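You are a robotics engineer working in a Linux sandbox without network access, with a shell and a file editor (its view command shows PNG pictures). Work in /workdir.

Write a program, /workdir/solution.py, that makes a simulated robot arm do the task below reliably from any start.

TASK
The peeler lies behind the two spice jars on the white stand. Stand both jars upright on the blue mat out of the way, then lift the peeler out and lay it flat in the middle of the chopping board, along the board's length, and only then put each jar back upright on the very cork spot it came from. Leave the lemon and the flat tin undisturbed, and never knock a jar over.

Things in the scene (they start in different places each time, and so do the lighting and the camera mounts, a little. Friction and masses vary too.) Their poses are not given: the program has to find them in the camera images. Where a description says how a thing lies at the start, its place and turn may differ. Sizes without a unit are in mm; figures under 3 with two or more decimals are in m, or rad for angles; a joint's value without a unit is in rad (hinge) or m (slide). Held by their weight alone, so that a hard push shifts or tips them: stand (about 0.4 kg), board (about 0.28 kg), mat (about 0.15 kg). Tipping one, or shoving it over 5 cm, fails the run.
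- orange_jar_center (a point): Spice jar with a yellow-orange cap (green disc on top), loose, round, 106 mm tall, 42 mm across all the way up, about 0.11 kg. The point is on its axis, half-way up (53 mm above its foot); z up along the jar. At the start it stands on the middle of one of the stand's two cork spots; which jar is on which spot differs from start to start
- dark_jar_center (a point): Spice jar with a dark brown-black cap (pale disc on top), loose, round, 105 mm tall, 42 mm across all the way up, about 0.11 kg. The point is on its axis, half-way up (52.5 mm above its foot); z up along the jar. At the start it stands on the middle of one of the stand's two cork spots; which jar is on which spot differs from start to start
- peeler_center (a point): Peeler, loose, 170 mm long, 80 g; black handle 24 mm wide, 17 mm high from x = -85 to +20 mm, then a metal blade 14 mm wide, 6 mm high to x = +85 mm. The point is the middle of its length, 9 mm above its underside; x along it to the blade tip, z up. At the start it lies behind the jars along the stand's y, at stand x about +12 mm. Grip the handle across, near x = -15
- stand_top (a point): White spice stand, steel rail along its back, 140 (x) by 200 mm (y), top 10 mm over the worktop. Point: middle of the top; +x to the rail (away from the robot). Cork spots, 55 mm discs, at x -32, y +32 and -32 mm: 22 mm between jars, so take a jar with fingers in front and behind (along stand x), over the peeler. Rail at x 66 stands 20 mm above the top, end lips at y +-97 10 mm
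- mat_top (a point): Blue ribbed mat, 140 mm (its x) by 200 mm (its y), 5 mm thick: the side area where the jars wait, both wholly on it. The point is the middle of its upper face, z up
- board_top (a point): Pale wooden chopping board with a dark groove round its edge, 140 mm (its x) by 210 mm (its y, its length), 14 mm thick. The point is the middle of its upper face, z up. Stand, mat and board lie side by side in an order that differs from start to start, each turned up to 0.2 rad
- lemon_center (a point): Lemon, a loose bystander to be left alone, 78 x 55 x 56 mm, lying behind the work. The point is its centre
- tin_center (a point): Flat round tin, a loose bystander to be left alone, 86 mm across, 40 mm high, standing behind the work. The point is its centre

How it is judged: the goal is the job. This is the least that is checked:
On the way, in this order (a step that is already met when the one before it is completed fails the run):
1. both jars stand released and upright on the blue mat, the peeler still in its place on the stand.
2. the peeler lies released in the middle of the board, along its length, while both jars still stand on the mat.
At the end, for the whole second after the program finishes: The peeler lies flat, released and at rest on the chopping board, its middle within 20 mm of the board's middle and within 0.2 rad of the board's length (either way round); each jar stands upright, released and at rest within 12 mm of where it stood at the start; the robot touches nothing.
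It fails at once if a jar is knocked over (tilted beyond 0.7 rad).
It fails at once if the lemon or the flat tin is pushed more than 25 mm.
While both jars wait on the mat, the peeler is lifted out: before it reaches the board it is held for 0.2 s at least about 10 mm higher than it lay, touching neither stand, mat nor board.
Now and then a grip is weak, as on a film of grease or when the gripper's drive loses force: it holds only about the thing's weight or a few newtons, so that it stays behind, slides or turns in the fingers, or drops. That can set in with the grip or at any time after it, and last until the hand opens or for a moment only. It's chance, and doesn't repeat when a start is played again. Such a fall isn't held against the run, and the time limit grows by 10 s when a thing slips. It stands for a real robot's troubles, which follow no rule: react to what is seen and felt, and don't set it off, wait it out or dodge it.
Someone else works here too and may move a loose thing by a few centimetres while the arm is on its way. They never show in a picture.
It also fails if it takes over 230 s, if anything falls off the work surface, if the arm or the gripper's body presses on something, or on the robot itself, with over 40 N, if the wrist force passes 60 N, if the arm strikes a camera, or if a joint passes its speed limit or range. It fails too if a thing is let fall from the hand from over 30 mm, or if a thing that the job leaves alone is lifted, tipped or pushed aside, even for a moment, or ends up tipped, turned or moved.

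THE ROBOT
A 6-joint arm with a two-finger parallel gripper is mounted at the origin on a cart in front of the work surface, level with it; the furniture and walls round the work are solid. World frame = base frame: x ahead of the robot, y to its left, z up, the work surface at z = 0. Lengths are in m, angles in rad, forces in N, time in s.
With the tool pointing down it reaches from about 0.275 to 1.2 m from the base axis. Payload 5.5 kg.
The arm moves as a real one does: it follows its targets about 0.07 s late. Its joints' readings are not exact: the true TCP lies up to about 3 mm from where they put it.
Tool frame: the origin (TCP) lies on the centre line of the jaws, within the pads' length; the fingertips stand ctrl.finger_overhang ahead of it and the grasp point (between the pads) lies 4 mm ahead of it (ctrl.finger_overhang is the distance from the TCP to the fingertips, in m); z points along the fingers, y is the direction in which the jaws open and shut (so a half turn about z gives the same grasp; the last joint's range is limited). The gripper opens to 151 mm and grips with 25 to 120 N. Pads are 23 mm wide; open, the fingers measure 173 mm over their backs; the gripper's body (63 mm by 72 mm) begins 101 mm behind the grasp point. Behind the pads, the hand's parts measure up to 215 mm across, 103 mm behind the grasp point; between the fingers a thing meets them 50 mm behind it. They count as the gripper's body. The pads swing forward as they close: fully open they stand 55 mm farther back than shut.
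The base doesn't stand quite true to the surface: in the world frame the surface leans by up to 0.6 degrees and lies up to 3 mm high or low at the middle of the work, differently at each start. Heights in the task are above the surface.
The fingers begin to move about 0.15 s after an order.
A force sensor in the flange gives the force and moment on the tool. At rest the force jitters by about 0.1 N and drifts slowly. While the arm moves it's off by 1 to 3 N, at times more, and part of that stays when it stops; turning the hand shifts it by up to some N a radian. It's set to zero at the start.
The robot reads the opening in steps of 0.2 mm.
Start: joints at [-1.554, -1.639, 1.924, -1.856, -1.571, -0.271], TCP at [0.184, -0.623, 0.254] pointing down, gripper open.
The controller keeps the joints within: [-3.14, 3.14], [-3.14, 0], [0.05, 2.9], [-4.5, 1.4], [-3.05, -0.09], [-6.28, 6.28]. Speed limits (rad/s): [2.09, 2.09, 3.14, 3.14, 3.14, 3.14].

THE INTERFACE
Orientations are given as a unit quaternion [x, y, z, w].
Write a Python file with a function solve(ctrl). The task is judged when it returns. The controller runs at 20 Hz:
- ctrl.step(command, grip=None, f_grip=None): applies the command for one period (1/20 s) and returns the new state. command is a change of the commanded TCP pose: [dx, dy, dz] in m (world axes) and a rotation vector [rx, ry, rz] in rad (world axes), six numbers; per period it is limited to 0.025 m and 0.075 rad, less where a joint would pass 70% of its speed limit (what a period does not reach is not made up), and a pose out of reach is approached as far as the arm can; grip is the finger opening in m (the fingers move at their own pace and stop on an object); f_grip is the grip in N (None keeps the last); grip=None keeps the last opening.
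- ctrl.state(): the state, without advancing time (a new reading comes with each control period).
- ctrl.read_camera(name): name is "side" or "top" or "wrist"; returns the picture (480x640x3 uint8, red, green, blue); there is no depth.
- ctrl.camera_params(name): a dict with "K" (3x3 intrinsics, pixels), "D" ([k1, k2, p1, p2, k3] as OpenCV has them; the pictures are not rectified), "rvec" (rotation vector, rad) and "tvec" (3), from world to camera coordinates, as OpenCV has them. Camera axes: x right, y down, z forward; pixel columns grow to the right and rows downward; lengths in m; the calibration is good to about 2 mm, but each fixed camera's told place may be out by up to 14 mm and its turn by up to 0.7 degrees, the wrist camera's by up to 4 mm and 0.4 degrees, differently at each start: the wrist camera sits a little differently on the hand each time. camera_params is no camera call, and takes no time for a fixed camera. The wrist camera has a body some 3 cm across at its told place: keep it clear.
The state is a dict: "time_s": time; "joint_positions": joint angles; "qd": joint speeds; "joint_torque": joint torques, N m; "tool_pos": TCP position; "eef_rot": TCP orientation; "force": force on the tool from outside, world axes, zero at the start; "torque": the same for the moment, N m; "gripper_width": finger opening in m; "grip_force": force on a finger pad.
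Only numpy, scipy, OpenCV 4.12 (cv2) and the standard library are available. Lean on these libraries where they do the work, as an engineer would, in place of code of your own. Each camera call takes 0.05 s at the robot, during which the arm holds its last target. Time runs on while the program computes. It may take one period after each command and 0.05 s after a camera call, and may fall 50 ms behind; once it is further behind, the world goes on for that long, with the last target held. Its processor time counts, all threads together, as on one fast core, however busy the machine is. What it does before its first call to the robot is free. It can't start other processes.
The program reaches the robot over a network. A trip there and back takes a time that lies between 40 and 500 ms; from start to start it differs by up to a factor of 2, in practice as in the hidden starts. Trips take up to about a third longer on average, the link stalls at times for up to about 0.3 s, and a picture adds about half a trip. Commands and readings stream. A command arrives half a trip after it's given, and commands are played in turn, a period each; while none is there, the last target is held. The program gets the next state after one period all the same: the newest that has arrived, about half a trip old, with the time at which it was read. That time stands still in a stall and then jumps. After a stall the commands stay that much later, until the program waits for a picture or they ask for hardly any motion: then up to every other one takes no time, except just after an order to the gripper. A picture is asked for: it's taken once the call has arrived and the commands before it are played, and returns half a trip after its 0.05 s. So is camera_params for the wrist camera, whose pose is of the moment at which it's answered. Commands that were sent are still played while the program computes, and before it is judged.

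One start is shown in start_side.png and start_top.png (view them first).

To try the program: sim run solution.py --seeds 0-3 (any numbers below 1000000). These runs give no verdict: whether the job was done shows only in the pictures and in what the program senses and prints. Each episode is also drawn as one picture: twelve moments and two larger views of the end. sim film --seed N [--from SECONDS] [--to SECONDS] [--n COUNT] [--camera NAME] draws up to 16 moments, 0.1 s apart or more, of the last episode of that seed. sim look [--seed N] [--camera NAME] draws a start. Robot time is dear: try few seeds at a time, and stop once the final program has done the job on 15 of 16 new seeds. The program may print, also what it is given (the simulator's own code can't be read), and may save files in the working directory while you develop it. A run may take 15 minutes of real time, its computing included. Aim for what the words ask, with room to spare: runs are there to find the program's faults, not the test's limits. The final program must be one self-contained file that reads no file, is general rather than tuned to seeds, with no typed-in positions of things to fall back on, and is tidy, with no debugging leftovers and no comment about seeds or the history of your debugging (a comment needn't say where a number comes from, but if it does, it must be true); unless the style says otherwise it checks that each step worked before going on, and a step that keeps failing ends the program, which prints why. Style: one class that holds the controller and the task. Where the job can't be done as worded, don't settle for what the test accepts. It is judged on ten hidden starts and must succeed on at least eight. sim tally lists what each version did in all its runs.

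View /workdir/start_side.png

View /workdir/start_top.png

```bash
cd /workdir; ls -la; sim --help; sim run --help; sim look --help; sim film --help; nproc; python3 -V
```

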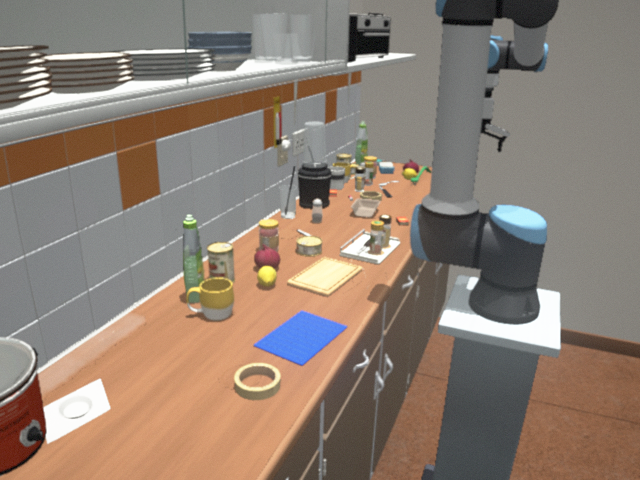

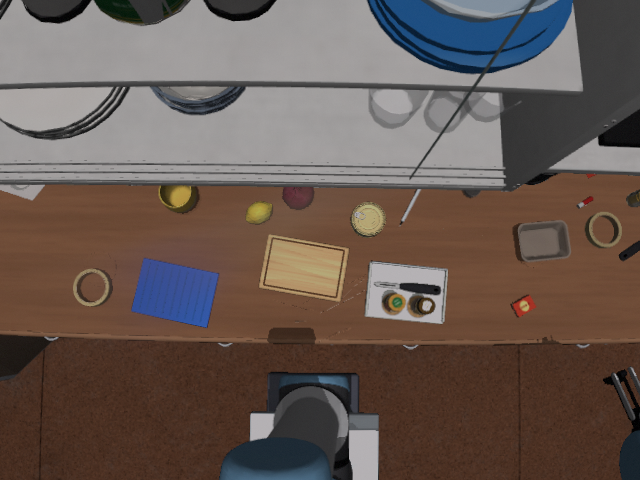

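```text
total 872
drwxr-xr-x  3 agent agent   4096 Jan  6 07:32 .
drwxr-xr-x 23 root  root    4096 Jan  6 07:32 ..
drwxr-xr-x  2 agent agent   4096 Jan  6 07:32 pics
-rw-r--r--  1 agent agent 494829 Jan  1  1970 start_side.png
-rw-r--r--  1 agent agent 383342 Jan  1  1970 start_top.png
usage: sim [-h] {run,look,film,tally} ...

positional arguments:
  {run,look,film,tally}

options:
  -h, --help            show this help message and exit
usage: sim run [-h] [--seeds SEEDS] [--film] program

positional arguments:
  program

options:
  -h, --help     show this help message and exit
  --seeds SEEDS
  --film
usage: sim look [-h] [--seed SEED] [--camera CAMERA]

options:
  -h, --help       show this help message and exit
  --seed SEED
  --camera CAMERA
usage: sim film [-h] [--seed SEED] [--from START] [--to STOP] [--n N]
                [--camera CAMERA]

options:
  -h, --help       show this help message and exit
  --seed SEED
  --from START
  --to STOP
  --n N
  --camera CAMERA
4
Python 3.13.15
```

```bash
cd /workdir; for s in 1 2 3 4 5 6; do sim look --seed $s --camera top; done; sim look --seed 1 --camera wrist; ls pics; sim tally
cat > probe0.py <<'E'
import numpy as np, cv2, pickle
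def solve(ctrl):
    print([a for a in dir(ctrl) if not a.startswith('_')], ctrl.finger_overhang)
    print(ctrl.state())
    for n in ('top','side','wrist'):
        p=ctrl.camera_params(n); print(n,p)
        R=cv2.Rodrigues(np.array(p['rvec'],float))[0]; print('pos',-R.T@np.array(p['tvec']),'\nR',R.T)
        im=ctrl.read_camera(n); cv2.imwrite(f'p0_{n}.png',im[...,::-1]); print(ctrl.state()['time_s'])
E
sim run probe0.py --seeds 1
```

```text
picture: /workdir/pics/look_1.png
picture: /workdir/pics/look_2.png
picture: /workdir/pics/look_3.png
picture: /workdir/pics/look_4.png
picture: /workdir/pics/look_5.png
picture: /workdir/pics/look_6.png
picture: /workdir/pics/look_7.png
look_1.png
look_2.png
look_3.png
look_4.png
look_5.png
look_6.png
look_7.png
no runs yet
seed 1: ran (3.21 s)
  peaks (forces smoothed over 0.04 s; joint_speed as a share of its limit): {'wrist_N': 0.06, 'joint_speed': 0.0}
  printed:
    ['PlanningError', 'camera_params', 'finger_overhang', 'read_camera', 'state', 'step'] 0.022
    {'time_s': 0.0, 'joint_positions': array([-1.55399834, -1.63869526,  1.92420173, -1.85630676, -1.57079666,
           -0.27099484]), 'qd': array([-0.00015051,  0.00016391, -0.00036406, -0.00041057,  0.00182215,
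            0.00054685]), 'joint_torque': array([ 3.66062816e-01, -4.04318405e+01, -4.72273826e+01, -4.54159334e+00,
            3.83685096e-02,  6.80563390e-03]), 'tool_pos': array([ 0.18449536, -0.62328578,  0.25400756]), 'eef_rot': array([ 8.01198017e-01, -5.98399312e-01,  1.08188620e-06,  1.67138179e-06]), 'force': array([0., 0., 0.]), 'torque': array([0.00905049, 0.00603331, 0.00341032]), 'grip_force': 0.0, 'gripper_width': 0.150792}
    top {'K': array([[550.75300038,   0.        , 316.33618636],
           [  0.        , 550.75300038, 232.4816948 ],
           [  0.        ,   0.        ,   1.        ]]), 'D': array([-0.1313339,  0.       ,  0.       ,  0.       ,  0.       ]), 'rvec': array([ 2.15304522, -2.19419149,  0.10335174]), 'tvec': array([0.03367231, 0.55189496, 1.32182605])}
    pos [0.42592289 0.02576956 1.36779808] 
    R [[-1.89335476e-02 -9.95404858e-01  9.38652780e-02]
     [-9.99820738e-01  1.88391556e-02 -1.89171742e-03]
     [ 1.14682131e-04 -9.38842685e-02 -9.95583111e-01]]
    0.35
    side {'K': array([[532.81786413,   0.        , 315.49157028],
           [  0.        , 532.81786413, 242.32277172],
           [  0.        ,   0.        ,   1.        ]]), 'D': array([-0.10962255,  0.        ,  0.        ,  0.        ,  0.        ]), 'rvec': array([ 0.47299769, -2.43511711,  1.57583289]), 'tvec': array([0.51709839, 0.14280072, 1.43997757])}
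    pos [0.01600622 1.35793542 0.71907815] 
    R [[-0.92823834 -0.15601399  0.33768806]
     [-0.3719647   0.37957121 -0.84709383]
     [ 0.00398182 -0.91191301 -0.41036424]]
    0.9417
    wrist {'K': array([[472.7278059 ,   0.        , 317.21863751],
           [  0.        , 472.7278059 , 241.19946269],
           [  0.        ,   0.        ,   1.        ]]), 'D': array([-0.0428735,  0.       ,  0.       ,  0.       ,  0.       ]), 'rvec': array([-0.43700426,  3.01326433,  0.53798539]), 'tvec': array([0.00474287, 0.54102793, 0.68455731])}
    pos [ 0.21557847 -0.71255438  0.45513142] 
    R [[-9.58840957e-01 -2.66674937e-01 -9.75115202e-02]
     [-2.83942576e-01  8.99561312e-01  3.31912728e-01]
     [-7.95214729e-04  3.45939190e-01 -9.38256598e-01]]
    1.7583
1 run
```

```bash
cd /workdir; python3 -c "
import cv2,numpy as np
ims=[cv2.imread(f'pics/look_{i}.png') for i in range(1,7)]
print(ims[0].shape)
cv2.imwrite('m.png',np.vstack([np.hstack(ims[i:i+2]) for i in (0,2,4)]))"
```

View /workdir/m.png

View /workdir/p0_wrist.png

```text
(480, 640, 3)
```

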